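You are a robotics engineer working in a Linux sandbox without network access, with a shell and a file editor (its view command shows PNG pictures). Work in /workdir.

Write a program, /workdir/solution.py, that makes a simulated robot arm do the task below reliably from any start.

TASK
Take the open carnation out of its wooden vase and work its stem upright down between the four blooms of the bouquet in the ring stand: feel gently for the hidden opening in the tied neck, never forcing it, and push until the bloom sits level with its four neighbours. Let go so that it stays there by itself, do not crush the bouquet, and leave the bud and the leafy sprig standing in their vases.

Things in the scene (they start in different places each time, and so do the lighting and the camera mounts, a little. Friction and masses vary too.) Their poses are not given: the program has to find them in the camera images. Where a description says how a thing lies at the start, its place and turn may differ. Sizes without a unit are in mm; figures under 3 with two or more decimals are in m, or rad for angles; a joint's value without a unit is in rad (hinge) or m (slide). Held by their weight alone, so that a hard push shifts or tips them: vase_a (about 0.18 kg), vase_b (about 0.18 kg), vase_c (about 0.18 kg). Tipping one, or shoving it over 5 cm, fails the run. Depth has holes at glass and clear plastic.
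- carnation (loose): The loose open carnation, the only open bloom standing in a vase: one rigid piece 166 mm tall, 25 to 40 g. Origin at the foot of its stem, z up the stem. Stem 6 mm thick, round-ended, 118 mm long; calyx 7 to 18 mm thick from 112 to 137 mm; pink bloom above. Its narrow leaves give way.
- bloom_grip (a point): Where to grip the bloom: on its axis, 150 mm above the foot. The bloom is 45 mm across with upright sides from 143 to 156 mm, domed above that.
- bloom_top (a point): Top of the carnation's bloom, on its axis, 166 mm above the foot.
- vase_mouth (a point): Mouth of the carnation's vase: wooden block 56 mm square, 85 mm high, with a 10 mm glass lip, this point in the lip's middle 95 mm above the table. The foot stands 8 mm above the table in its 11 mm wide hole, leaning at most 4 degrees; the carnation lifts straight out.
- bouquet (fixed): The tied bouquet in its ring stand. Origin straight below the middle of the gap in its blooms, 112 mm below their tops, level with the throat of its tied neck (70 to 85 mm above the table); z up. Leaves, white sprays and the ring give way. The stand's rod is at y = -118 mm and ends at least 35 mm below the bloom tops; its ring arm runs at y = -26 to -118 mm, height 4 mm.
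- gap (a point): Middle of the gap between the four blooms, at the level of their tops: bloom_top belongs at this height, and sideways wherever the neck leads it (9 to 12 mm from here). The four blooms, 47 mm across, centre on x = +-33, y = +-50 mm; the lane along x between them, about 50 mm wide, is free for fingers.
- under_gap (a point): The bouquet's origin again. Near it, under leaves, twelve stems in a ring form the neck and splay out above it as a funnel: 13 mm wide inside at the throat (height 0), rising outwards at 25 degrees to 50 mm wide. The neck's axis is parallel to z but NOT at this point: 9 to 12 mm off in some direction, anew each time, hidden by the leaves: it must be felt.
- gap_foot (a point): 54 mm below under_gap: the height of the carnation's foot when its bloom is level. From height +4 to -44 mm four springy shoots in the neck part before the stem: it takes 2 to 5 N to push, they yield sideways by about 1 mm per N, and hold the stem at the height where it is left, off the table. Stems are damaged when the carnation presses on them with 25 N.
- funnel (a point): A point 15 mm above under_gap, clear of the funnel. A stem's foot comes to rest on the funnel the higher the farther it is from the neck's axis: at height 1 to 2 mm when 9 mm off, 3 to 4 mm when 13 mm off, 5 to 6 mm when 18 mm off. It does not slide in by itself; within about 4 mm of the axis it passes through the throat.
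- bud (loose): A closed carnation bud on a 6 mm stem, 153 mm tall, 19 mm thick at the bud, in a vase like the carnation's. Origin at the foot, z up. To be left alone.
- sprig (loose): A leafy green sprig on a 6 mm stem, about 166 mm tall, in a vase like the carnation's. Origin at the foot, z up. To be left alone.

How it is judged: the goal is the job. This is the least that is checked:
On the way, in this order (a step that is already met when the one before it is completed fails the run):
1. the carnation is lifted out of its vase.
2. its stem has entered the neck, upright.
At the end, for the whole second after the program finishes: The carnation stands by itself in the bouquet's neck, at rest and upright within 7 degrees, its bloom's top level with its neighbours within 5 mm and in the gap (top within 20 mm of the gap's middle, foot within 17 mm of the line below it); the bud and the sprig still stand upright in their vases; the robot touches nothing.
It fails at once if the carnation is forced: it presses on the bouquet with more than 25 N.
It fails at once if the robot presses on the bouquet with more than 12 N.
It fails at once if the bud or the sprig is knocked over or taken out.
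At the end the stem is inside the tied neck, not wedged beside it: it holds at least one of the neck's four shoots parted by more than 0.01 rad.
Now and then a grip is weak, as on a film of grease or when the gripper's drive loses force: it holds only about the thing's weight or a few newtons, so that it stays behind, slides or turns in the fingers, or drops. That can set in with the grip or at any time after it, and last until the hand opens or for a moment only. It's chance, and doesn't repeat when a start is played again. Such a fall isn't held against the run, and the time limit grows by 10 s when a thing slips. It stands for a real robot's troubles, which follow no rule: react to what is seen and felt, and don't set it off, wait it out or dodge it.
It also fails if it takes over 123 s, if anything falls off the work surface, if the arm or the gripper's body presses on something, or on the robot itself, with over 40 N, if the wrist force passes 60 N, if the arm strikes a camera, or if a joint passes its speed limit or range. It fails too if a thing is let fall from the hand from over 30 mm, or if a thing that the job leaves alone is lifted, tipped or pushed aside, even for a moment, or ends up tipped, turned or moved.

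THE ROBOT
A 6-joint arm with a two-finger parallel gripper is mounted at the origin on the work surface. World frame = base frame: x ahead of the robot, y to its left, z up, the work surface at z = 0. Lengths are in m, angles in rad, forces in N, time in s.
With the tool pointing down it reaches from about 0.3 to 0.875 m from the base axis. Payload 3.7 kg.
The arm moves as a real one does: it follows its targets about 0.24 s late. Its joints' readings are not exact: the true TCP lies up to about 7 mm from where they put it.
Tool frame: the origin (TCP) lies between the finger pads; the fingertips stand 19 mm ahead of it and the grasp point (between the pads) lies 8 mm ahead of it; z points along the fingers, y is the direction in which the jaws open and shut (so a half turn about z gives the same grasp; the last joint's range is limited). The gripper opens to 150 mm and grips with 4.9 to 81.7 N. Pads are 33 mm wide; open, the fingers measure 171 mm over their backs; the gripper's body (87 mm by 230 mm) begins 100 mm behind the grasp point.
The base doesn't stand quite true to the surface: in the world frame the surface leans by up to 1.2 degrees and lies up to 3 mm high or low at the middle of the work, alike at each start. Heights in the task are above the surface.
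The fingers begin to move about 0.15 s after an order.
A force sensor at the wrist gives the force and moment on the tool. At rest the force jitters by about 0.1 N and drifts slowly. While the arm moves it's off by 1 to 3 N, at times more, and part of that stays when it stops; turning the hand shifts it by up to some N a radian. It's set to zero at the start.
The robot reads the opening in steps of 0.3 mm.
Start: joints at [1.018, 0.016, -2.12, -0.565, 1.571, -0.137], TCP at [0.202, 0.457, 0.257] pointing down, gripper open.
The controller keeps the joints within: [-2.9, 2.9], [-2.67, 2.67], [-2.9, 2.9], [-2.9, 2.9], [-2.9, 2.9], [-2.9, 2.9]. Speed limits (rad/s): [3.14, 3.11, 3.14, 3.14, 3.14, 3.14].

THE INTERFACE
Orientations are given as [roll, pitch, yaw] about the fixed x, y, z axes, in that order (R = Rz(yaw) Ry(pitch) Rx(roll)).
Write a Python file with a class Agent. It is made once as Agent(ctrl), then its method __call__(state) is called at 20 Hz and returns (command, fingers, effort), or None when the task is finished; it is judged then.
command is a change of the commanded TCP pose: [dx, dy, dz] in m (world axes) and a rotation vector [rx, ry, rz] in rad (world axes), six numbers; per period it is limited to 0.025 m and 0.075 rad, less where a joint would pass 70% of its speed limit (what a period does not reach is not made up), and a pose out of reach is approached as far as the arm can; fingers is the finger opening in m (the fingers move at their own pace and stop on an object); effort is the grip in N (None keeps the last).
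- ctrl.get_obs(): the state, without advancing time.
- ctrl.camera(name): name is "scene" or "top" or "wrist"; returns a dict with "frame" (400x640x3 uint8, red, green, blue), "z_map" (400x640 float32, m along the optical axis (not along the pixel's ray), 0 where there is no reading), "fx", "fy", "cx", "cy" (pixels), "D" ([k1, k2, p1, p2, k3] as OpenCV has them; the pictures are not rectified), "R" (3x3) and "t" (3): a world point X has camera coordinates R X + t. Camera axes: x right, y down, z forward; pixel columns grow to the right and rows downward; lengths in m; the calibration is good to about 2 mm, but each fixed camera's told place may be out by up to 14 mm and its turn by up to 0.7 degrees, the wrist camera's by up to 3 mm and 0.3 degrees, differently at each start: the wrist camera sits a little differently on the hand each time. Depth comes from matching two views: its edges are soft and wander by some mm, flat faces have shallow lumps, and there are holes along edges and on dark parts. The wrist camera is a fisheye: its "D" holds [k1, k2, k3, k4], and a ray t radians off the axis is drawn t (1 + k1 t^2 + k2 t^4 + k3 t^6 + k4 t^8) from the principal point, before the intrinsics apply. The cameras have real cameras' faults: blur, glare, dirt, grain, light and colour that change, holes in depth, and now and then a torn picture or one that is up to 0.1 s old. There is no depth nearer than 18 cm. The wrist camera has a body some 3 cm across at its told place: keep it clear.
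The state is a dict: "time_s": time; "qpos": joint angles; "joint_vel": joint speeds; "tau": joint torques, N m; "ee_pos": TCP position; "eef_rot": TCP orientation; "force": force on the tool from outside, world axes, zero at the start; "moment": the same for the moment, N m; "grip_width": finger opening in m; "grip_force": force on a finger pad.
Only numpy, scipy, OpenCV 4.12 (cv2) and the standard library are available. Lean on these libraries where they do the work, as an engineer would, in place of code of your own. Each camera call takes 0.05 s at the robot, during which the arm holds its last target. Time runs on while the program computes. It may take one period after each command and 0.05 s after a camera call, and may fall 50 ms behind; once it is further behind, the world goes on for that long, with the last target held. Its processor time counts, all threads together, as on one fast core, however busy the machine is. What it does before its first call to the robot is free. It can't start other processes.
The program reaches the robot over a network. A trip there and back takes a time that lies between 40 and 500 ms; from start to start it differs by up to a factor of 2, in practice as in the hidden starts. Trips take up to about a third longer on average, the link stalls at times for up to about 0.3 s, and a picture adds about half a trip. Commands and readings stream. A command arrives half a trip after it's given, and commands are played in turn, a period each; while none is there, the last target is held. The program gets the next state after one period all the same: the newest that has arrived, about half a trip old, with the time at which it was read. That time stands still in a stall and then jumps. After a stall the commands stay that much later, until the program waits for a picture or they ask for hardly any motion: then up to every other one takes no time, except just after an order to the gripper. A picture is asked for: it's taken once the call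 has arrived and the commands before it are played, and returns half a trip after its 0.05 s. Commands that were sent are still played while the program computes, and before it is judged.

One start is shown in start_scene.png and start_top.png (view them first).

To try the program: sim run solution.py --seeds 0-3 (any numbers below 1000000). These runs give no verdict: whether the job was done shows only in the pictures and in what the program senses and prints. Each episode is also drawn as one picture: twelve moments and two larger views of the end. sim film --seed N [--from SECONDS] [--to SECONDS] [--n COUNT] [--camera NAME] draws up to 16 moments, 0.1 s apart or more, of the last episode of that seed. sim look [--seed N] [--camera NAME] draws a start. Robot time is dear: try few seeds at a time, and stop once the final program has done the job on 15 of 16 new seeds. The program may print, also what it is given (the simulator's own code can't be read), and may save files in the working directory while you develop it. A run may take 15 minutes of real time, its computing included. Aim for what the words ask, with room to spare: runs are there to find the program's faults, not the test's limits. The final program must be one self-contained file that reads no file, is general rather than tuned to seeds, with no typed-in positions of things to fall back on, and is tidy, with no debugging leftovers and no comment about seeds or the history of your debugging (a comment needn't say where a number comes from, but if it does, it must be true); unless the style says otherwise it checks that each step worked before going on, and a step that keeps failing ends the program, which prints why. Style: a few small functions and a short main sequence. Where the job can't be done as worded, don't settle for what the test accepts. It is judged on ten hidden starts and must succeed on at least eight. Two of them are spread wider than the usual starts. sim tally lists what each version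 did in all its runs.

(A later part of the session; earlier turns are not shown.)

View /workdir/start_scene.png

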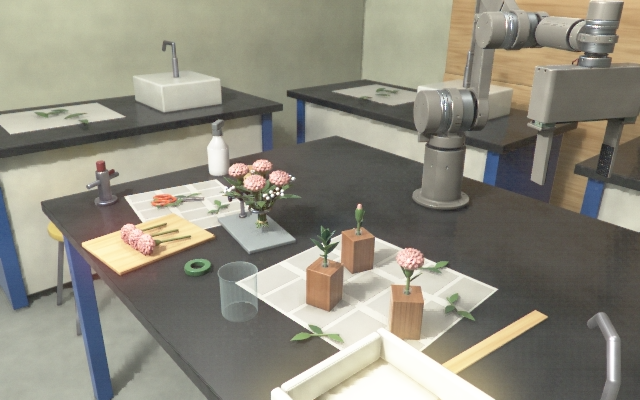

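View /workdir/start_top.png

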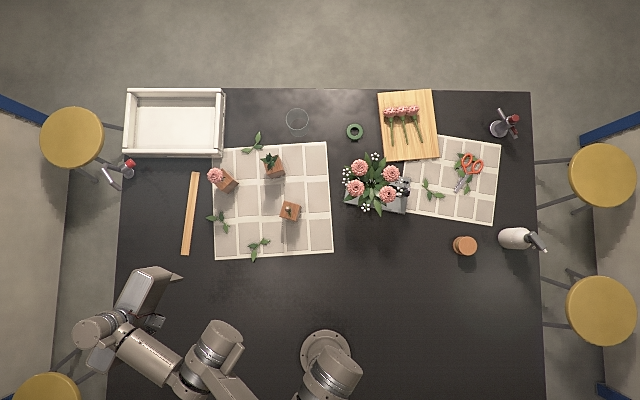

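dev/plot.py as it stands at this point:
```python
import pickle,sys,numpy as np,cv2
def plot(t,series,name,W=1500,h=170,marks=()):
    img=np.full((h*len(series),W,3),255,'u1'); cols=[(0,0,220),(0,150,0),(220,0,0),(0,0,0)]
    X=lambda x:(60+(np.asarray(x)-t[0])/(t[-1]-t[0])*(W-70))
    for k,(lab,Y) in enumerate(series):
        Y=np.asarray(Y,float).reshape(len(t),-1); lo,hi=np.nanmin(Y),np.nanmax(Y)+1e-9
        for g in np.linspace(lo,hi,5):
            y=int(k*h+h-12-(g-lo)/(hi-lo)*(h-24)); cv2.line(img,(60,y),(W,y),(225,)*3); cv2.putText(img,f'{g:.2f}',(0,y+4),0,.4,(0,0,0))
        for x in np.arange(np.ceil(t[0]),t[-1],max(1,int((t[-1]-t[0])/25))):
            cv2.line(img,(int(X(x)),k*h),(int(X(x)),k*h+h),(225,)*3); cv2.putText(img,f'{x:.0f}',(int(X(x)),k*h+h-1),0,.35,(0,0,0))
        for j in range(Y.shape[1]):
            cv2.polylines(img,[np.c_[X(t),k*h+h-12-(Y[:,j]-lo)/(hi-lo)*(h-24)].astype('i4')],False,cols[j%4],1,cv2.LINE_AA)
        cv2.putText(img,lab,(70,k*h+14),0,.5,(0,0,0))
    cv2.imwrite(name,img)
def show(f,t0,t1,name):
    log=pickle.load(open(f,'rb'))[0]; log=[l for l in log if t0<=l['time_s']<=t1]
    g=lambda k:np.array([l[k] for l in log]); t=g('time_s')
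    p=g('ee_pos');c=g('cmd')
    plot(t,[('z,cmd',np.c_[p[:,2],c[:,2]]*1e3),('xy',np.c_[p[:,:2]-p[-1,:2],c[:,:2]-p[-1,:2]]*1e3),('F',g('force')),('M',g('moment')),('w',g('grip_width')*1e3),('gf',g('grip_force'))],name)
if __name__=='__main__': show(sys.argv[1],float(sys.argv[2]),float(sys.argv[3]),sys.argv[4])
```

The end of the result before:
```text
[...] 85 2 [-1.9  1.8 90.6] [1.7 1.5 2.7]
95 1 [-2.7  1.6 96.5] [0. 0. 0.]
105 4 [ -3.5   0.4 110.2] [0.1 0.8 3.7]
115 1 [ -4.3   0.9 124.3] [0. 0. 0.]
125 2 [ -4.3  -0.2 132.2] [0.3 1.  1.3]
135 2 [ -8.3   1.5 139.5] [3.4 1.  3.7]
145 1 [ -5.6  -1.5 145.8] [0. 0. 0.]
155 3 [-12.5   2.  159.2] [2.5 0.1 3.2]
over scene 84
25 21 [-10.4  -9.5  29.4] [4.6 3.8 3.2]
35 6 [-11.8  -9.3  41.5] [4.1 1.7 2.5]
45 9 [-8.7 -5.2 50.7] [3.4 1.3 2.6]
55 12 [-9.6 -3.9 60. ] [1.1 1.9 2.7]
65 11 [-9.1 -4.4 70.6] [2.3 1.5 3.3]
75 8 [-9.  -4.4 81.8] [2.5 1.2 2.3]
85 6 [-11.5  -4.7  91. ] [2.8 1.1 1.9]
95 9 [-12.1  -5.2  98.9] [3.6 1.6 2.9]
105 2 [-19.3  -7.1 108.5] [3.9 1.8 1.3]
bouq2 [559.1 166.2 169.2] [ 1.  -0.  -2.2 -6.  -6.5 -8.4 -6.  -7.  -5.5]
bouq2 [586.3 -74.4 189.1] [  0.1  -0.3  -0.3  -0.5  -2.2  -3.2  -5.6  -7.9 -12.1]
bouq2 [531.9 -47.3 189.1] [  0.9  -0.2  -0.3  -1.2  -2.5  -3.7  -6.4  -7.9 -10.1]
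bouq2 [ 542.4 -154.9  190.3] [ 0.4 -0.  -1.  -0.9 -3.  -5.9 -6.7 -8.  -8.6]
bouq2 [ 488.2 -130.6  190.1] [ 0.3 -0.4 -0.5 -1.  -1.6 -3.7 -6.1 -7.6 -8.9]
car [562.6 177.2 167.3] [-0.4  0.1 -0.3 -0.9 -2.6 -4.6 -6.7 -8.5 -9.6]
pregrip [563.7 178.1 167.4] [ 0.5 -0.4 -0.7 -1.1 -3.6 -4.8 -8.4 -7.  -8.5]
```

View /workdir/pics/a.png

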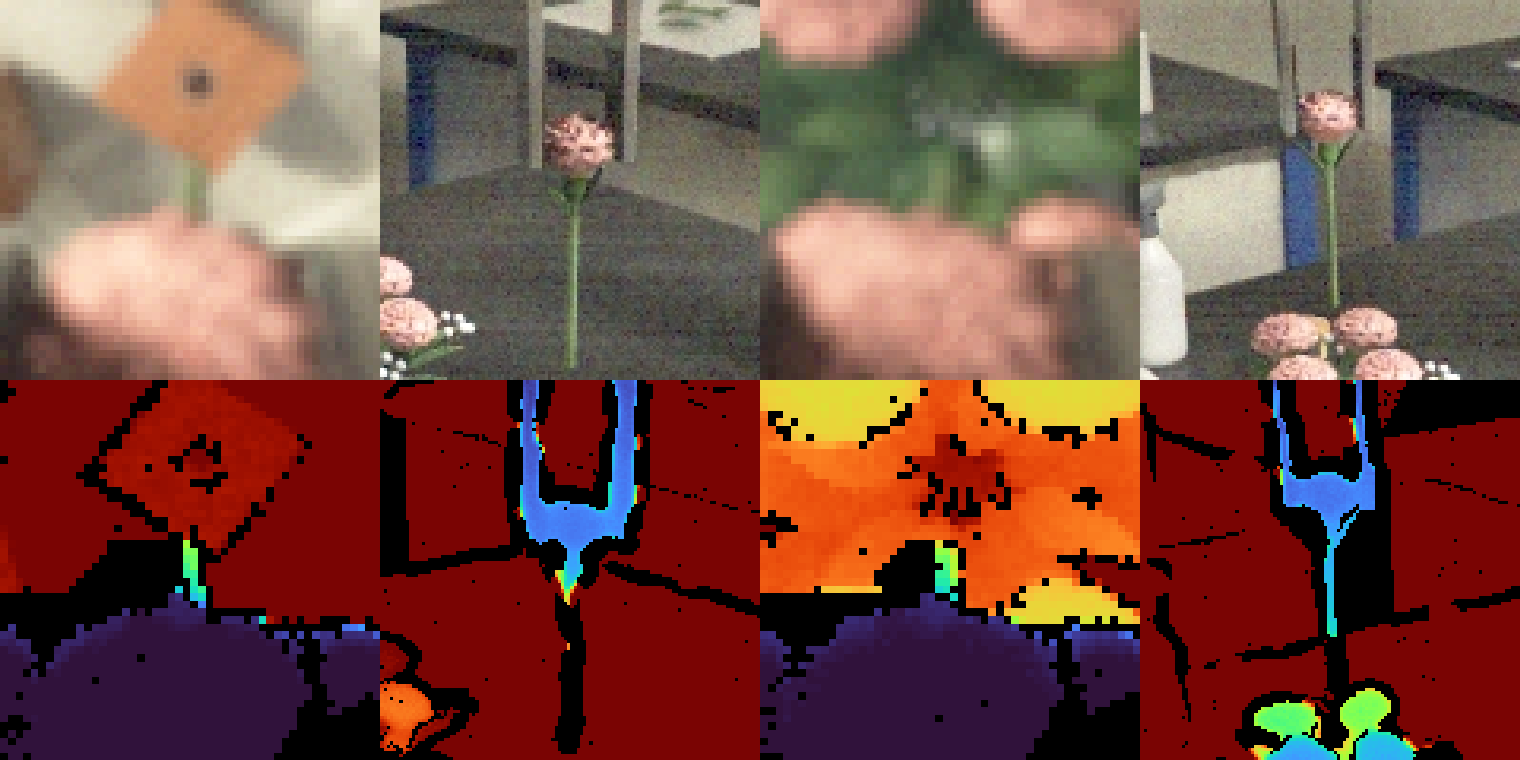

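```bash
cd /workdir; cat > solution.py <<'E'
"""Move the open carnation from its vase into the neck of the bouquet."""
from itertools import combinations

import cv2
import numpy as np
from scipy import ndimage
from scipy.optimize import least_squares
from scipy.spatial.transform import Rotation

PERIOD = 0.05
UP = np.array([0.0, 0.0, 1.0])
GRASP = np.array([0.0, 0.0, 0.008])          # grasp point in the tool frame
BLOOM = np.array([0.0235, 0.0235, 0.016])    # a bloom as an ellipsoid: its half axes
STEM = 0.150                                 # from a bloom's centre to the foot
THROAT = 0.096                               # from the bouquet's bloom centres down to the throat
SPANS = np.array([0.066, 0.066, 0.1, 0.1, 0.12, 0.12])  # between the bouquet's blooms
LANE_PLAY = 0.005                            # how far the fingers may be off the lane's middle
OPEN, GRIP_FORCE = 0.070, 50.0


class Failure(Exception):
    """A step that cannot be made to work."""


# ---------------------------------------------------------------- seeing

def intrinsics(cam):
    return np.array([[cam["fx"], 0, cam["cx"]], [0, cam["fy"], cam["cy"]], [0, 0, 1]])


def pink_points(cam):
    """World points of the pink pixels that have depth."""
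    red, green, _ = cv2.split(cv2.GaussianBlur(cam["frame"].astype(np.float32), (0, 0), 1))
    v, u = np.nonzero(((red - green) > 0.04 * (red + green + 10)) & (cam["z_map"] > 0))
    if not len(u):
        return np.empty((0, 3))
    undistort = cv2.fisheye.undistortPoints if len(cam["D"]) == 4 else cv2.undistortPoints
    pixels = np.c_[u, v].astype(float)[:, None]
    rays = undistort(pixels, intrinsics(cam), np.array(cam["D"], float))[:, 0]
    return (np.c_[rays, np.ones(len(u))] * cam["z_map"][v, u, None] - cam["t"]) @ cam["R"]


def fit_bloom(points, guess):
    """Centre of the bloom near `guess`, or None if the points there are not a bloom."""
    def distance(centre, pts):
        return (np.linalg.norm((pts - centre) / BLOOM, axis=1) - 1) * BLOOM.mean()

    centre = guess
    for reach in (0.012, 0.006):
        near = points[(abs(distance(centre, points)) < reach) & (points[:, 2] > centre[2] - 0.004)]
        if len(near) < 50:
            return None
        centre = least_squares(distance, centre, args=(near,), loss="soft_l1", f_scale=0.002).x
    return centre if near[:, :2].std(axis=0).min() > 0.006 else None


def find_blooms(cam):
    """Centres of all open blooms that stand well above the table."""
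    points = pink_points(cam)
    points = points[(abs(points[:, 2] - 0.19) < 0.06) & (np.hypot(*points.T[:2]) < 0.9)]
    count, xs, ys = np.histogram2d(*points.T[:2], bins=450, range=[(-0.9, 0.9)] * 2)
    cover = ndimage.gaussian_filter((count > 0) * 1.0, 3)
    blooms = []
    for i, j in np.argwhere((cover == ndimage.maximum_filter(cover, 7)) & (cover > 0.4)):
        xy = np.array([xs[i:i + 2].mean(), ys[j:j + 2].mean()])
        heights = points[np.linalg.norm(points[:, :2] - xy, axis=1) < 0.015, 2]
        blooms.append(fit_bloom(points, np.r_[xy, np.percentile(heights, 80) - BLOOM[2]]))
    return np.array([b for b in blooms if b is not None]).reshape(-1, 3)


def find_bouquet(blooms):
    """Middle of the bouquet's four blooms, heading of the lane, and the other blooms; or None."""
    for four in map(list, combinations(range(len(blooms)), 4)):
        spans = sorted((complex(*(a - b)[:2]) for a, b in combinations(blooms[four], 2)), key=abs)
        if abs(np.abs(spans) - SPANS).max() < 0.008 and np.ptp(blooms[four, 2]) < 0.015:
            lane = np.angle(np.square(spans[:4]) @ [1, 1, -1, -1]) / 2
            return blooms[four].mean(axis=0), lane, np.delete(blooms, four, axis=0)


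def find_stem(cam, bloom, hand):
    """Direction (tool frame) of the held stem, seen as a green line along the pads; or None."""
    K = intrinsics(cam)
    image = cv2.undistort(cam["frame"], K, np.array(cam["D"], float)).astype(np.float32)
    green = image[..., 1] - (image[..., 0] + image[..., 2]) / 2

    def contrast(lean):
        across, along = hand.apply([[np.cos(lean), 0, -np.sin(lean)], [np.sin(lean), 0, np.cos(lean)]])
        corner = bloom + 0.045 * along - 0.040 * across
        axes = np.c_[cam["R"] @ across * 0.0005, cam["R"] @ along * 0.002, cam["R"] @ corner + cam["t"]]
        strip = cv2.warpPerspective(green, K @ axes, (160, 48), flags=cv2.INTER_LINEAR | cv2.WARP_INVERSE_MAP)
        strip = cv2.GaussianBlur(strip, (0, 0), 3)
        ridge = strip[:, 14:-14] - np.maximum(strip[:, :-28], strip[:, 28:])
        return np.sqrt(ridge.clip(0)).mean(axis=0).max() ** 2

    lean = max(np.radians(np.arange(-60, 61, 2)), key=contrast)
    leans = lean + np.radians(np.arange(-3, 3.1, 0.25))
    scores = np.array([contrast(a) for a in leans])
    lean = np.average(leans, weights=(scores - 0.85 * scores.max()).clip(1e-9))
    print("lean", np.degrees(lean), scores.max())
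    return np.array([np.sin(lean), 0, np.cos(lean)]) if scores.max() > 3 else None


def likely_neck(throat, touches):
    """Where the neck most likely is, given the (foot position, force) of each blocked try."""
    steps = np.arange(-0.02, 0.0201, 0.0005)
    grid = np.stack(np.meshgrid(steps, steps), axis=-1)
    radius = np.linalg.norm(grid, axis=-1)
    feet, forces = np.array(touches).transpose(1, 0, 2)
    towards = grid[:, :, None] - (feet - throat)[:, :2]
    off = np.linalg.norm(towards, axis=-1) + 1e-6
    misfit = (feet - throat)[:, 2] - (0.45 * off - 0.0025)    # against the funnel's slope
    shift = misfit.sum(axis=-1) / (len(feet) + 0.2)           # the throat's height is not exact
    score = -((radius - 0.0105) / 0.003) ** 2 / 2 - (shift / 0.0022) ** 2 / 2
    score -= 2.5 * np.log1p(((misfit - shift[..., None]) / 0.002) ** 2).sum(axis=-1)
    score += 4 * ((towards * forces[:, :2]).sum(axis=-1) / off / forces[:, 2]).sum(axis=-1)
    score -= 5 * (off < 0.0035).sum(axis=-1)
    chance = ndimage.gaussian_filter(np.exp(score - score.max()), 4)
    chance[radius > 0.007 + 0.0015 * len(feet)] = 0           # stay well inside the funnel's rim
    return throat[:2] + grid.reshape(-1, 2)[chance.argmax()]


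def pointing_down(yaw):
    return Rotation.from_euler("xyz", [np.pi, 0, yaw])


# ---------------------------------------------------------------- moving

class Arm:
    """The commanded pose and the newest state. Motions are generators, one yield a period."""

    def __init__(self, ctrl, state):
        self.camera, self.state = ctrl.camera, state
        self.pos, self.rot = self.pose()
        self.fingers = OPEN
        self.forces = []

    def pose(self):
        return np.array(self.state["ee_pos"]), Rotation.from_euler("xyz", self.state["eef_rot"])

    def force(self, samples=3):
        return np.mean(self.forces[-samples:], axis=0)

    def step(self, pos, rot):
        command = np.r_[pos - self.pos, (rot * self.rot.inv()).as_rotvec()]
        self.pos, self.rot = pos, rot
        self.forces.append(self.state["force"])
        yield command, self.fingers, GRIP_FORCE

    def wait(self, seconds):
        for _ in range(round(seconds / PERIOD)):
            yield from self.step(self.pos, self.rot)

    def move(self, pos, rot=None, speed=0.25):
        start, facing = self.pos, self.rot
        turn = np.zeros(3) if rot is None else (rot * facing.inv()).as_rotvec()
        seconds = 0.3 + max(np.linalg.norm(pos - start) / speed, np.linalg.norm(turn) / 0.8)
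        for s in np.linspace(0, 1, round(seconds / PERIOD) + 1)[1:]:
            s = s * s * (3 - 2 * s)
            yield from self.step(start + s * (pos - start), Rotation.from_rotvec(s * turn) * facing)

    def settle(self):
        """Wait until the readings show the arm at rest at its target."""
        for _ in range(60):
            yield from self.wait(PERIOD)
            pos, rot = self.pose()
            if (np.linalg.norm(pos - self.pos) < 0.0015 and (rot * self.rot.inv()).magnitude() < 0.005
                    and abs(self.state["joint_vel"]).max() < 0.012):
                return

    def go(self, pos, rot=None, speed=0.25):
        yield from self.move(pos, rot, speed)
        yield from self.settle()

    def press(self, direction, height, lead, limit, zero):
        """Advance until the TCP is down at `height` (True) or meets `limit` newtons (False).

        The target never runs more than `lead` ahead of the readings, so that the force stays
        small however late they come. The hand gives way to sideways forces.
        """
        for _ in range(600):
            force, z = self.force() - zero, self.state["ee_pos"][2]
            if force[2] > limit or z < height + 0.0003:
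                return force[2] <= limit
            advance = np.clip(self.pos[2] - max(z - lead, height - 0.0015), 0, 2 * lead * PERIOD)
            yield from self.step(self.pos + advance * direction + self.give * force * [1, 1, 0], self.rot)
        return False


# ---------------------------------------------------------------- the job

def look(arm, camera, find, what):
    """Take pictures until `find` gets a result from one."""
    for _ in range(4):
        found = find(arm.camera(camera))
        if found is not None:
            return found
    raise Failure(f"cannot see {what}")


def survey(cam):
    found = find_bouquet(find_blooms(cam))
    return found if found and len(found[2]) else None


def hover(arm, target, rot):
    """Put the wrist camera above `target`, with the fingers out of its view."""
    yield from arm.go(target + 0.075 * UP - rot.apply([0.075, 0, 0]), rot)


def bloom_in_hand(arm):
    pos, rot = arm.pose()
    centre = fit_bloom(pink_points(arm.camera("wrist")), pos + rot.apply(GRASP))
    return None if centre is None else rot.inv().apply(centre - pos)


def job(arm):
    gap, lane, others = look(arm, "top", survey, "the bouquet and the carnation")
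    bloom = others[np.argmin(abs(others[:, 2] - 0.158))]
    print("top", gap, lane, others)
    yield from hover(arm, gap, pointing_down(lane + np.pi / 2))
    gap, lane, _ = look(arm, "wrist", lambda cam: find_bouquet(find_blooms(cam)), "the bouquet")
    print("wrist", gap, lane)
    along = pointing_down(lane + np.pi / 2)
    yield from hover(arm, bloom, along)
    blooms = find_blooms(arm.camera("wrist"))
    bloom = blooms[np.argmin(np.linalg.norm(blooms - bloom, axis=1))]
    print("bloom", bloom)
    yield from arm.move(bloom + 0.06 * UP)
    yield from arm.go(bloom + GRASP, speed=0.08)
    arm.fingers = 0.0
    yield from arm.wait(1.2)
    yield from arm.move(arm.pos + 0.1 * UP, speed=0.1)
    above = gap + (STEM + 0.075) * UP
    yield from arm.move(np.r_[arm.pos[:2], above[2]])
    yield from arm.go(above, pointing_down(np.radians(145)))
    held = bloom_in_hand(arm)
    print("held", held, arm.state["grip_width"])
    pos, rot = arm.pose()
    stem = look(arm, "scene", lambda cam: find_stem(cam, pos + rot.apply(held), rot), "the stem")
    held[1] = 0
    foot = held + STEM * stem
    rot = along * Rotation.align_vectors(UP, stem)[0]
    offset = rot.apply(foot)
    throat = gap - THROAT * UP
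    yield from arm.move(gap + 0.05 * UP - offset, rot)
    spot, touches, clear = throat[:2], [], throat[2] + 0.008
    arm.give = 0
    for _ in range(10):
        yield from arm.go(np.r_[spot, clear] - offset, speed=0.08)
        if not touches:
            yield from arm.wait(0.3)
            zero = arm.force(6)
        if (yield from arm.press(-UP, throat[2] - 0.008 - offset[2], 0.002, 6.0, zero)):
            break
        touches.append((arm.pose()[0] + offset, arm.force() - zero))
        print("touch", arm.state["time_s"], (touches[-1][0] - throat) * 1e3, touches[-1][1])
        clear = touches[0][0][2] + 0.005
        yield from arm.move(np.r_[arm.pos[:2], clear - offset[2]])
        spot = likely_neck(throat, touches)
    else:
        raise Failure("cannot find the neck")
    print("in", arm.state["time_s"], (arm.pose()[0] + offset - throat) * 1e3, arm.force() - zero)
    print("held", bloom_in_hand(arm))
    arm.give = 0.0006 * PERIOD
    yield from arm.press(-UP, throat[2] - 0.018 - offset[2], 0.003, 12.0, zero)
    print("deep", arm.state["time_s"], (arm.pose()[0] + offset - throat) * 1e3, arm.force() - zero)
    side = along.apply([1, 0, 0])
    aside = (arm.pos - gap) @ side
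    axis = UP + side * (np.clip(aside, -LANE_PLAY, LANE_PLAY) - aside) / 0.11
    tilt = Rotation.align_vectors(axis, UP)[0]
    pivot = arm.pos + offset + 0.008 * UP
    print("aside", aside, np.degrees(tilt.magnitude()))
    yield from arm.move(pivot + tilt.apply(arm.pos - pivot), tilt * rot, speed=0.01)
    ok = yield from arm.press(-axis, gap[2] - arm.rot.apply(held)[2], 0.004, 12.0, zero)
    yield from arm.wait(0.6)
    print("end", ok, arm.state["time_s"], (arm.pose()[0] - gap) @ side, arm.force() - zero)
    print("held", bloom_in_hand(arm))
    centre = arm.pos + arm.rot.apply(held)
    arm.fingers = 0.06
    yield from arm.wait(0.7)
    yield from arm.move(arm.pos + 0.06 * axis, speed=0.08)
    yield from hover(arm, gap, along)
    arm.camera("scene")
    cam = arm.camera("wrist")
    blooms = find_blooms(cam)
    print("final", (blooms - gap) * 1e3, (fit_bloom(pink_points(cam), centre) - gap) * 1e3)


class Agent:
    def __init__(self, ctrl):
        self.ctrl, self.arm, self.steps = ctrl, None, None

    def __call__(self, state):
        if self.arm is None:
            self.arm = Arm(self.ctrl, state)
            self.steps = job(self.arm)
        self.arm.state = state
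        try:
            return next(self.steps, None)
        except Failure as failure:
            print("Stopped:", failure)
            return None
E
cat > dev/wrap.txt <<'E'

import pickle, os, time, traceback
np.set_printoptions(precision=4, suppress=True, linewidth=200)
_Agent = Agent
class _Ctrl:
    def __init__(s, c, a): s.c, s.a = c, a
    def camera(s, n):
        c = s.c.camera(n); s.a.pics.append((f"{s.a.arm.state['time_s']:.1f}", n, c, s.a.arm.state)); return c
class Agent(_Agent):
    def __init__(s, ctrl):
        super().__init__(_Ctrl(ctrl, s)); s.log = []; s.pics = []
        s.name = f"/workdir/data/r{int(time.time())%100000}_{os.getpid()}.pkl"
    def save(s): pickle.dump((s.log, s.pics), open(s.name, "wb"))
    def __call__(s, st):
        if not s.log: print(s.name)
        try: r = super().__call__(st)
        except Exception: print(traceback.format_exc()); r = None
        s.log.append(dict(st, cmd=s.arm.pos.copy()))
        if r is None or len(s.log) % 400 == 0: s.save()
        return r
E
cat > dev/run.sh <<'E'
#!/bin/bash
cd /workdir; cat solution.py $2 dev/wrap.txt > dev/logged.py; sim run dev/logged.py --seeds $1
E
chmod +x dev/run.sh
cat > dev/t1.py <<'E'
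import sys,glob,pickle,time; sys.path.insert(0,'.')
from solution import *
np.set_printoptions(precision=1,suppress=True,linewidth=200)
for f in sorted(glob.glob('data/start*')):
    d=pickle.load(open(f,'rb')); t=time.time(); B=find_blooms(d['top']); r=find_bouquet(B); print(len(B),r and (r[0]*1e3,np.degrees(r[1]),r[2]*1e3),time.time()-t)
log,pics=pickle.load(open('data/ex_6.pkl','rb'))
for tag,n,c,st in pics:
    if n=='wrist':
        t=time.time();B=find_blooms(c);print(tag,(B*1e3).tolist().__len__(),time.time()-t); print(B*1e3)
        R=Rotation.from_euler('xyz',st['eef_rot']); b=fit_bloom(pink_points(c),st['ee_pos']+R.apply(GRASP))
        if b is not None: print(' hand',R.inv().apply(b-st['ee_pos'])*1e3)
E
python3 dev/t1.py
```

```text
5 (array([ 538.4, -114.8,  169.6]), np.float64(25.607840657027488), array([[518.5, 191.1, 147.6]])) 0.14441871643066406
5 (array([ 508.6, -211.4,  182.9]), np.float64(4.784660521019611), array([[633.5, 272.7, 157.1]])) 0.12535810470581055
5 (array([ 466.7, -293.1,  177.8]), np.float64(-23.74672144196432), array([[693.4,  94.9, 164.7]])) 0.14507246017456055
5 (array([ 543.3, -106.2,  177.8]), np.float64(-28.582842576046907), array([[572.6, 171.7, 156.4]])) 0.0997774600982666
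5 (array([519.1, -61. , 162.7]), np.float64(-24.48410930886692), array([[630. , 131.5, 140.2]])) 0.1160128116607666
5 (array([478.8, -63.4, 160.9]), np.float64(-12.289354789029115), array([[624.5, 230.4, 142.4]])) 0.10262274742126465
bouq 5 0.1528480052947998
[[ 486.2 -132.1  174.6]
 [ 542.4 -161.1  174.8]
 [ 530.1  -45.6  174. ]
 [ 558.9  175.5  154. ]
 [ 586.9  -73.8  174. ]]
bouq2 5 0.14043235778808594
[[ 485.8 -132.2  174.8]
 [ 529.9  -45.7  174. ]
 [ 542.5 -160.7  175.1]
 [ 558.6  176.2  154.4]
 [ 586.5  -74.4  174.3]]
bouq3 3 0.10501956939697266
[[531.  -45.6 173.6]
 [559.5 174.7 153.7]
 [586.7 -73.2 173.3]]
car 1 0.059273481369018555
[[560.1 174.6 152.3]]
car2 1 0.06780886650085449
[[560.6 174.4 152.2]]
pregrip 1 0.06856966018676758
[[560.7 174.2 152.3]]
 hand [-3.8 -0.3  7.9]
grip 1 0.07291769981384277
[[561.  174.3 152.2]]
 hand [-3.6 -0.   7.4]
held 0 0.052869319915771484
[]
 hand [-3.7  0.1  5.5]
over 2 0.08032917976379395
[[529.9 -44.6 173.8]
 [587.2 -72.7 173.8]]
 hand [-4.9  0.8  7.4]
touch 3 0.0785057544708252
[[ 530.4  -45.5  173.8]
 [ 535.9 -102.7  230.3]
 [ 587.   -74.4  174. ]]
 hand [-3.8  0.2  7.3]
```

```bash
cd /workdir; dev/run.sh 1-2
```

```text
seed 1: ran (66.56 s)
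  peaks (forces smoothed over 0.04 s; joint_speed as a share of its limit): {'wrist_N': 8.27, 'joint_speed': 0.38}
  printed:
    /workdir/data/r16630_3599.pkl
    top [ 0.5384 -0.1148  0.1696] 0.44694113379119765 [[0.5185 0.1911 0.1476]]
    wrist [ 0.5487 -0.1297  0.1772] 0.46160761322752103
    bloom [0.526  0.1742 0.1512]
    held [-0.0006 -0.0032  0.0084] 0.043806
    lean -1.1294094423942864 11.646677
    touch 26.35 [ 0.706  -0.0839  2.2917] [0.0567 0.4651 6.3864]
    touch 32.9167 [ 3.0232  7.8804 -0.3496] [-0.4622 -1.7256  6.5925]
    touch 37.6167 [-2.387   9.5651  3.2694] [1.4952 0.3789 6.0418]
    in 46.8667 [ 9.0506  5.6789 -7.855 ] [ 0.1656 -1.7777  1.351 ]
    held [-0.0004 -0.0026  0.0091]
    deep 50.675 [  9.3673   3.437  -17.7797] [ 0.2499 -0.9894  1.2828]
    aside -0.0012149791359446914 0.0
    end True 59.5 -0.004956669329094826 [ 0.4258 -0.4368  0.9812]
    held [-0.0002 -0.0025  0.0083]
    final [[-50.4921  29.4128  -0.5056]
     [ -7.1652 -58.0408   0.6124]
     [  7.1517   0.2001  -1.4082]
     [  6.9391  57.4699  -0.689 ]
     [ 50.0423 -29.5248   0.5205]] [ 7.2109  0.1597 -1.3998]
seed 2: ran (57.91 s)
  peaks (forces smoothed over 0.04 s; joint_speed as a share of its limit): {'wrist_N': 16.96, 'joint_speed': 0.47}
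  printed:
    /workdir/data/r16630_3602.pkl
    top [ 0.4667 -0.2931  0.1778] -0.4144584757162129 [[0.6934 0.0949 0.1647]]
    wrist [ 0.4588 -0.291   0.1698] -0.40166356586002744
    bloom [0.6819 0.0987 0.1529]
    held [-0.0004 -0.0006  0.0087] 0.043806
    lean -1.7705466921046216 17.817265
    in 38.775 [44.251  75.502  -7.8507] [-0.156   0.0954 -0.173 ]
    held [-0.0003 -0.0007  0.0098]
    deep 42.975 [ 44.1839  75.5392 -17.7263] [ 0.0841  0.0258 -0.0422]
    aside 0.0001797239749438856 0.0
    end False 48.3583 0.08760862530274659 [-3.6335  4.3389 15.6198]
    held [-0.0001 -0.0005  0.0089]
    Traceback (most recent call last):
      File "/workdir/dev/logged.py", line 318, in __call__
        try: r = super().__call__(st)
                 ~~~~~~~~~~~~~~~~^^^^
      File "/workdir/dev/logged.py", line 299, in __call__
        return next(self.steps, None)
      File "/workdir/dev/logged.py", line 286, in job
        print("final", (blooms - gap) * 1e3, (fit_bloom(pink_points(cam), centre) - gap) * 1e3)
                                              ~~~~~~~~~~~~~~~~~~~~~~~~~~~~~~~~~~~~^~~~~
    TypeError: unsupported operand type(s) for -: 'NoneType' and 'float'
seed 1 drawn, picture: /workdir/pics/film_9_1.png
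seed 2 drawn, picture: /workdir/pics/film_9_2.png
2 run
```

```bash
cd /workdir; python3 dev/plot.py data/r16630_3599.pkl 20 66 pics/a.png; python3 dev/plot.py data/r16630_3602.pkl 0 60 pics/b.png; python3 - <<'E'
import pickle,numpy as np
np.set_printoptions(precision=3,suppress=True,linewidth=200)
log=pickle.load(open('data/r16630_3602.pkl','rb'))[0]
for l in log[::20]: print(round(l['time_s'],1),l['qpos'],l['ee_pos'],l['cmd'],l['eef_rot'])
E
```

View /workdir/pics/a.png

View /workdir/pics/film_9_1.png

```text
0.0 [ 1.018  0.016 -2.12  -0.564  1.571 -0.137] [0.202 0.457 0.257] [0.202 0.457 0.257] [-3.141  0.001  1.155]
1.6 [ 1.    -0.006 -2.142 -0.564  1.571 -0.156] [0.205 0.446 0.257] [0.248 0.297 0.256] [-3.141  0.001  1.156]
2.6 [ 0.58  -0.357 -2.402 -0.476  1.571 -0.576] [0.263 0.254 0.257] [ 0.338 -0.018  0.255] [ 3.141 -0.002  1.156]
3.5 [-0.358 -0.381 -2.42  -0.47   1.571 -1.513] [ 0.352 -0.059  0.255] [ 0.417 -0.295  0.253] [ 3.14  -0.     1.154]
4.6 [-0.775  0.092 -2.05  -0.572  1.571 -1.929] [ 0.424 -0.319  0.255] [ 0.437 -0.362  0.253] [3.14  0.    1.155]
6.4 [-0.813  0.176 -1.952 -0.557  1.572 -1.969] [ 0.437 -0.362  0.253] [ 0.458 -0.325  0.252] [ 3.141 -0.001  1.156]
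7.4 [-0.686  0.165 -1.974 -0.567  1.572 -1.844] [ 0.474 -0.299  0.251] [ 0.605 -0.075  0.243] [-3.141 -0.001  1.158]
8.4 [-0.19   0.309 -1.808 -0.549  1.572 -1.358] [ 0.621 -0.049  0.244] [0.664 0.026 0.24 ] [ 3.139 -0.002  1.168]
10.2 [-0.064  0.403 -1.677 -0.509  1.572 -1.233] [0.664 0.026 0.24 ] [0.669 0.045 0.233] [ 3.141 -0.001  1.169]
11.2 [-0.006  0.446 -1.658 -0.532  1.571 -1.176] [0.674 0.064 0.226] [0.682 0.099 0.177] [-3.141 -0.     1.169]
12.3 [ 0.044  0.549 -1.692 -0.67   1.571 -1.125] [0.682 0.099 0.168] [0.682 0.099 0.161] [-3.141 -0.     1.169]
13.3 [ 0.044  0.56  -1.7   -0.69   1.572 -1.125] [0.682 0.099 0.161] [0.682 0.099 0.161] [ 3.141 -0.001  1.169]
14.3 [ 0.044  0.56  -1.7   -0.69   1.572 -1.125] [0.682 0.099 0.161] [0.682 0.099 0.194] [ 3.142 -0.001  1.169]
15.3 [ 0.044  0.489 -1.636 -0.556  1.572 -1.125] [0.682 0.099 0.212] [0.682 0.099 0.28 ] [ 3.141 -0.001  1.169]
16.2 [ 0.044  0.403 -1.484 -0.314  1.572 -1.125] [0.682 0.099 0.297] [0.665 0.07  0.395] [-3.14   0.     1.169]
17.3 [-0.034  0.272 -1.367 -0.065  1.572 -1.385] [0.651 0.046 0.395] [ 0.524 -0.177  0.395] [-3.139 -0.     1.352]
18.3 [-0.481  0.024 -1.66  -0.11   1.572 -2.666] [ 0.516 -0.192  0.395] [ 0.459 -0.291  0.395] [-3.141 -0.003  2.185]
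19.3 [-0.5    0.019 -1.667 -0.114  1.507 -2.899] [ 0.503 -0.216  0.395] [ 0.459 -0.291  0.395] [-3.08   0.014  2.399]
20.3 [-0.499  0.019 -1.667 -0.114  1.507 -2.899] [ 0.503 -0.215  0.395] [ 0.459 -0.291  0.395] [-3.079  0.014  2.4  ]
22.9 [-0.499  0.019 -1.667 -0.114  1.507 -2.899] [ 0.503 -0.215  0.395] [ 0.459 -0.291  0.394] [-3.079  0.014  2.4  ]
24.0 [-0.5    0.027 -1.656 -0.099  1.511 -2.727] [ 0.504 -0.215  0.393] [ 0.459 -0.291  0.384] [-3.081  0.012  2.228]
25.0 [-0.523  0.053 -1.63  -0.053  1.561 -1.888] [ 0.504 -0.215  0.383] [ 0.459 -0.291  0.373] [-3.082 -0.009  1.364]
25.9 [-0.537  0.059 -1.665 -0.086  1.587 -1.577] [ 0.503 -0.215  0.369] [ 0.459 -0.291  0.284] [-3.076 -0.017  1.039]
26.9 [-0.537  0.124 -1.883 -0.369  1.587 -1.577] [ 0.503 -0.215  0.277] [ 0.459 -0.291  0.24 ] [-3.074 -0.017  1.038]
27.9 [-0.537  0.168 -1.957 -0.489  1.587 -1.577] [ 0.503 -0.215  0.241] [ 0.459 -0.291  0.24 ] [-3.076 -0.017  1.038]
29.0 [-0.537  0.169 -1.958 -0.489  1.587 -1.577] [ 0.503 -0.215  0.241] [ 0.459 -0.291  0.24 ] [-3.075 -0.017  1.038]
29.9 [-0.537  0.169 -1.958 -0.489  1.587 -1.577] [ 0.503 -0.215  0.241] [ 0.459 -0.291  0.24 ] [-3.075 -0.017  1.038]
31.0 [-0.537  0.169 -1.959 -0.491  1.587 -1.577] [ 0.503 -0.215  0.24 ] [ 0.459 -0.291  0.238] [-3.075 -0.017  1.038]
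31.9 [-0.537  0.172 -1.963 -0.498  1.587 -1.577] [ 0.503 -0.215  0.238] [ 0.459 -0.291  0.236] [-3.075 -0.017  1.038]
33.0 [-0.537  0.175 -1.966 -0.504  1.587 -1.577] [ 0.503 -0.215  0.236] [ 0.459 -0.291  0.234] [-3.075 -0.017  1.038]
34.0 [-0.537  0.178 -1.97  -0.51   1.587 -1.577] [ 0.503 -0.215  0.234] [ 0.459 -0.291  0.232] [-3.075 -0.017  1.038]
35.0 [-0.537  0.181 -1.974 -0.517  1.587 -1.577] [ 0.503 -0.215  0.232] [ 0.459 -0.291  0.23 ] [-3.075 -0.017  1.038]
35.9 [-0.537  0.184 -1.977 -0.524  1.587 -1.577] [ 0.503 -0.215  0.23 ] [ 0.459 -0.291  0.228] [-3.075 -0.017  1.038]
37.0 [-0.537  0.187 -1.981 -0.53   1.587 -1.577] [ 0.503 -0.215  0.228] [ 0.459 -0.291  0.226] [-3.075 -0.017  1.038]
37.9 [-0.537  0.189 -1.984 -0.537  1.587 -1.577] [ 0.503 -0.215  0.226] [ 0.459 -0.291  0.224] [-3.075 -0.017  1.038]
39.8 [-0.537  0.194 -1.99  -0.546  1.587 -1.577] [ 0.503 -0.215  0.223] [ 0.459 -0.291  0.222] [-3.075 -0.017  1.038]
40.8 [-0.537  0.197 -1.994 -0.554  1.587 -1.577] [ 0.503 -0.215  0.221] [ 0.459 -0.291  0.218] [-3.075 -0.017  1.038]
41.8 [-0.537  0.202 -1.999 -0.563  1.587 -1.577] [ 0.503 -0.215  0.218] [ 0.459 -0.291  0.215] [-3.075 -0.017  1.038]
42.8 [-0.537  0.206 -2.004 -0.573  1.587 -1.577] [ 0.503 -0.215  0.215] [ 0.459 -0.291  0.213] [-3.075 -0.017  1.038]
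43.8 [-0.537  0.209 -2.007 -0.579  1.587 -1.577] [ 0.503 -0.215  0.213] [ 0.459 -0.291  0.209] [-3.075 -0.017  1.038]
44.8 [-0.537  0.215 -2.013 -0.591  1.587 -1.577] [ 0.503 -0.215  0.21 ] [ 0.459 -0.291  0.206] [-3.075 -0.017  1.038]
45.8 [-0.537  0.222 -2.021 -0.606  1.587 -1.577] [ 0.503 -0.215  0.205] [ 0.459 -0.291  0.201] [-3.075 -0.017  1.038]
46.8 [-0.537  0.229 -2.029 -0.621  1.587 -1.577] [ 0.503 -0.215  0.201] [ 0.459 -0.291  0.197] [-3.075 -0.017  1.038]
47.8 [-0.537  0.235 -2.034 -0.636  1.588 -1.577] [ 0.504 -0.215  0.199] [ 0.458 -0.29   0.195] [-3.08  -0.018  1.039]
49.6 [-0.536  0.235 -2.038 -0.645  1.588 -1.576] [ 0.504 -0.215  0.198] [ 0.458 -0.29   0.195] [-3.084 -0.018  1.04 ]
50.6 [-0.535  0.236 -2.042 -0.644  1.591 -1.577] [ 0.503 -0.213  0.196] [ 0.458 -0.29   0.243] [-3.079 -0.02   1.04 ]
51.6 [-0.536  0.155 -1.948 -0.467  1.587 -1.576] [ 0.502 -0.214  0.248] [ 0.429 -0.36   0.245] [-3.076 -0.017  1.039]
52.7 [-0.653  0.175 -1.938 -0.482  1.55  -1.691] [ 0.474 -0.284  0.245] [ 0.429 -0.36   0.245] [-3.08   0.014  1.039]
53.7 [-0.655  0.175 -1.938 -0.483  1.549 -1.692] [ 0.474 -0.285  0.245] [ 0.429 -0.36   0.245] [-3.079  0.014  1.038]
```

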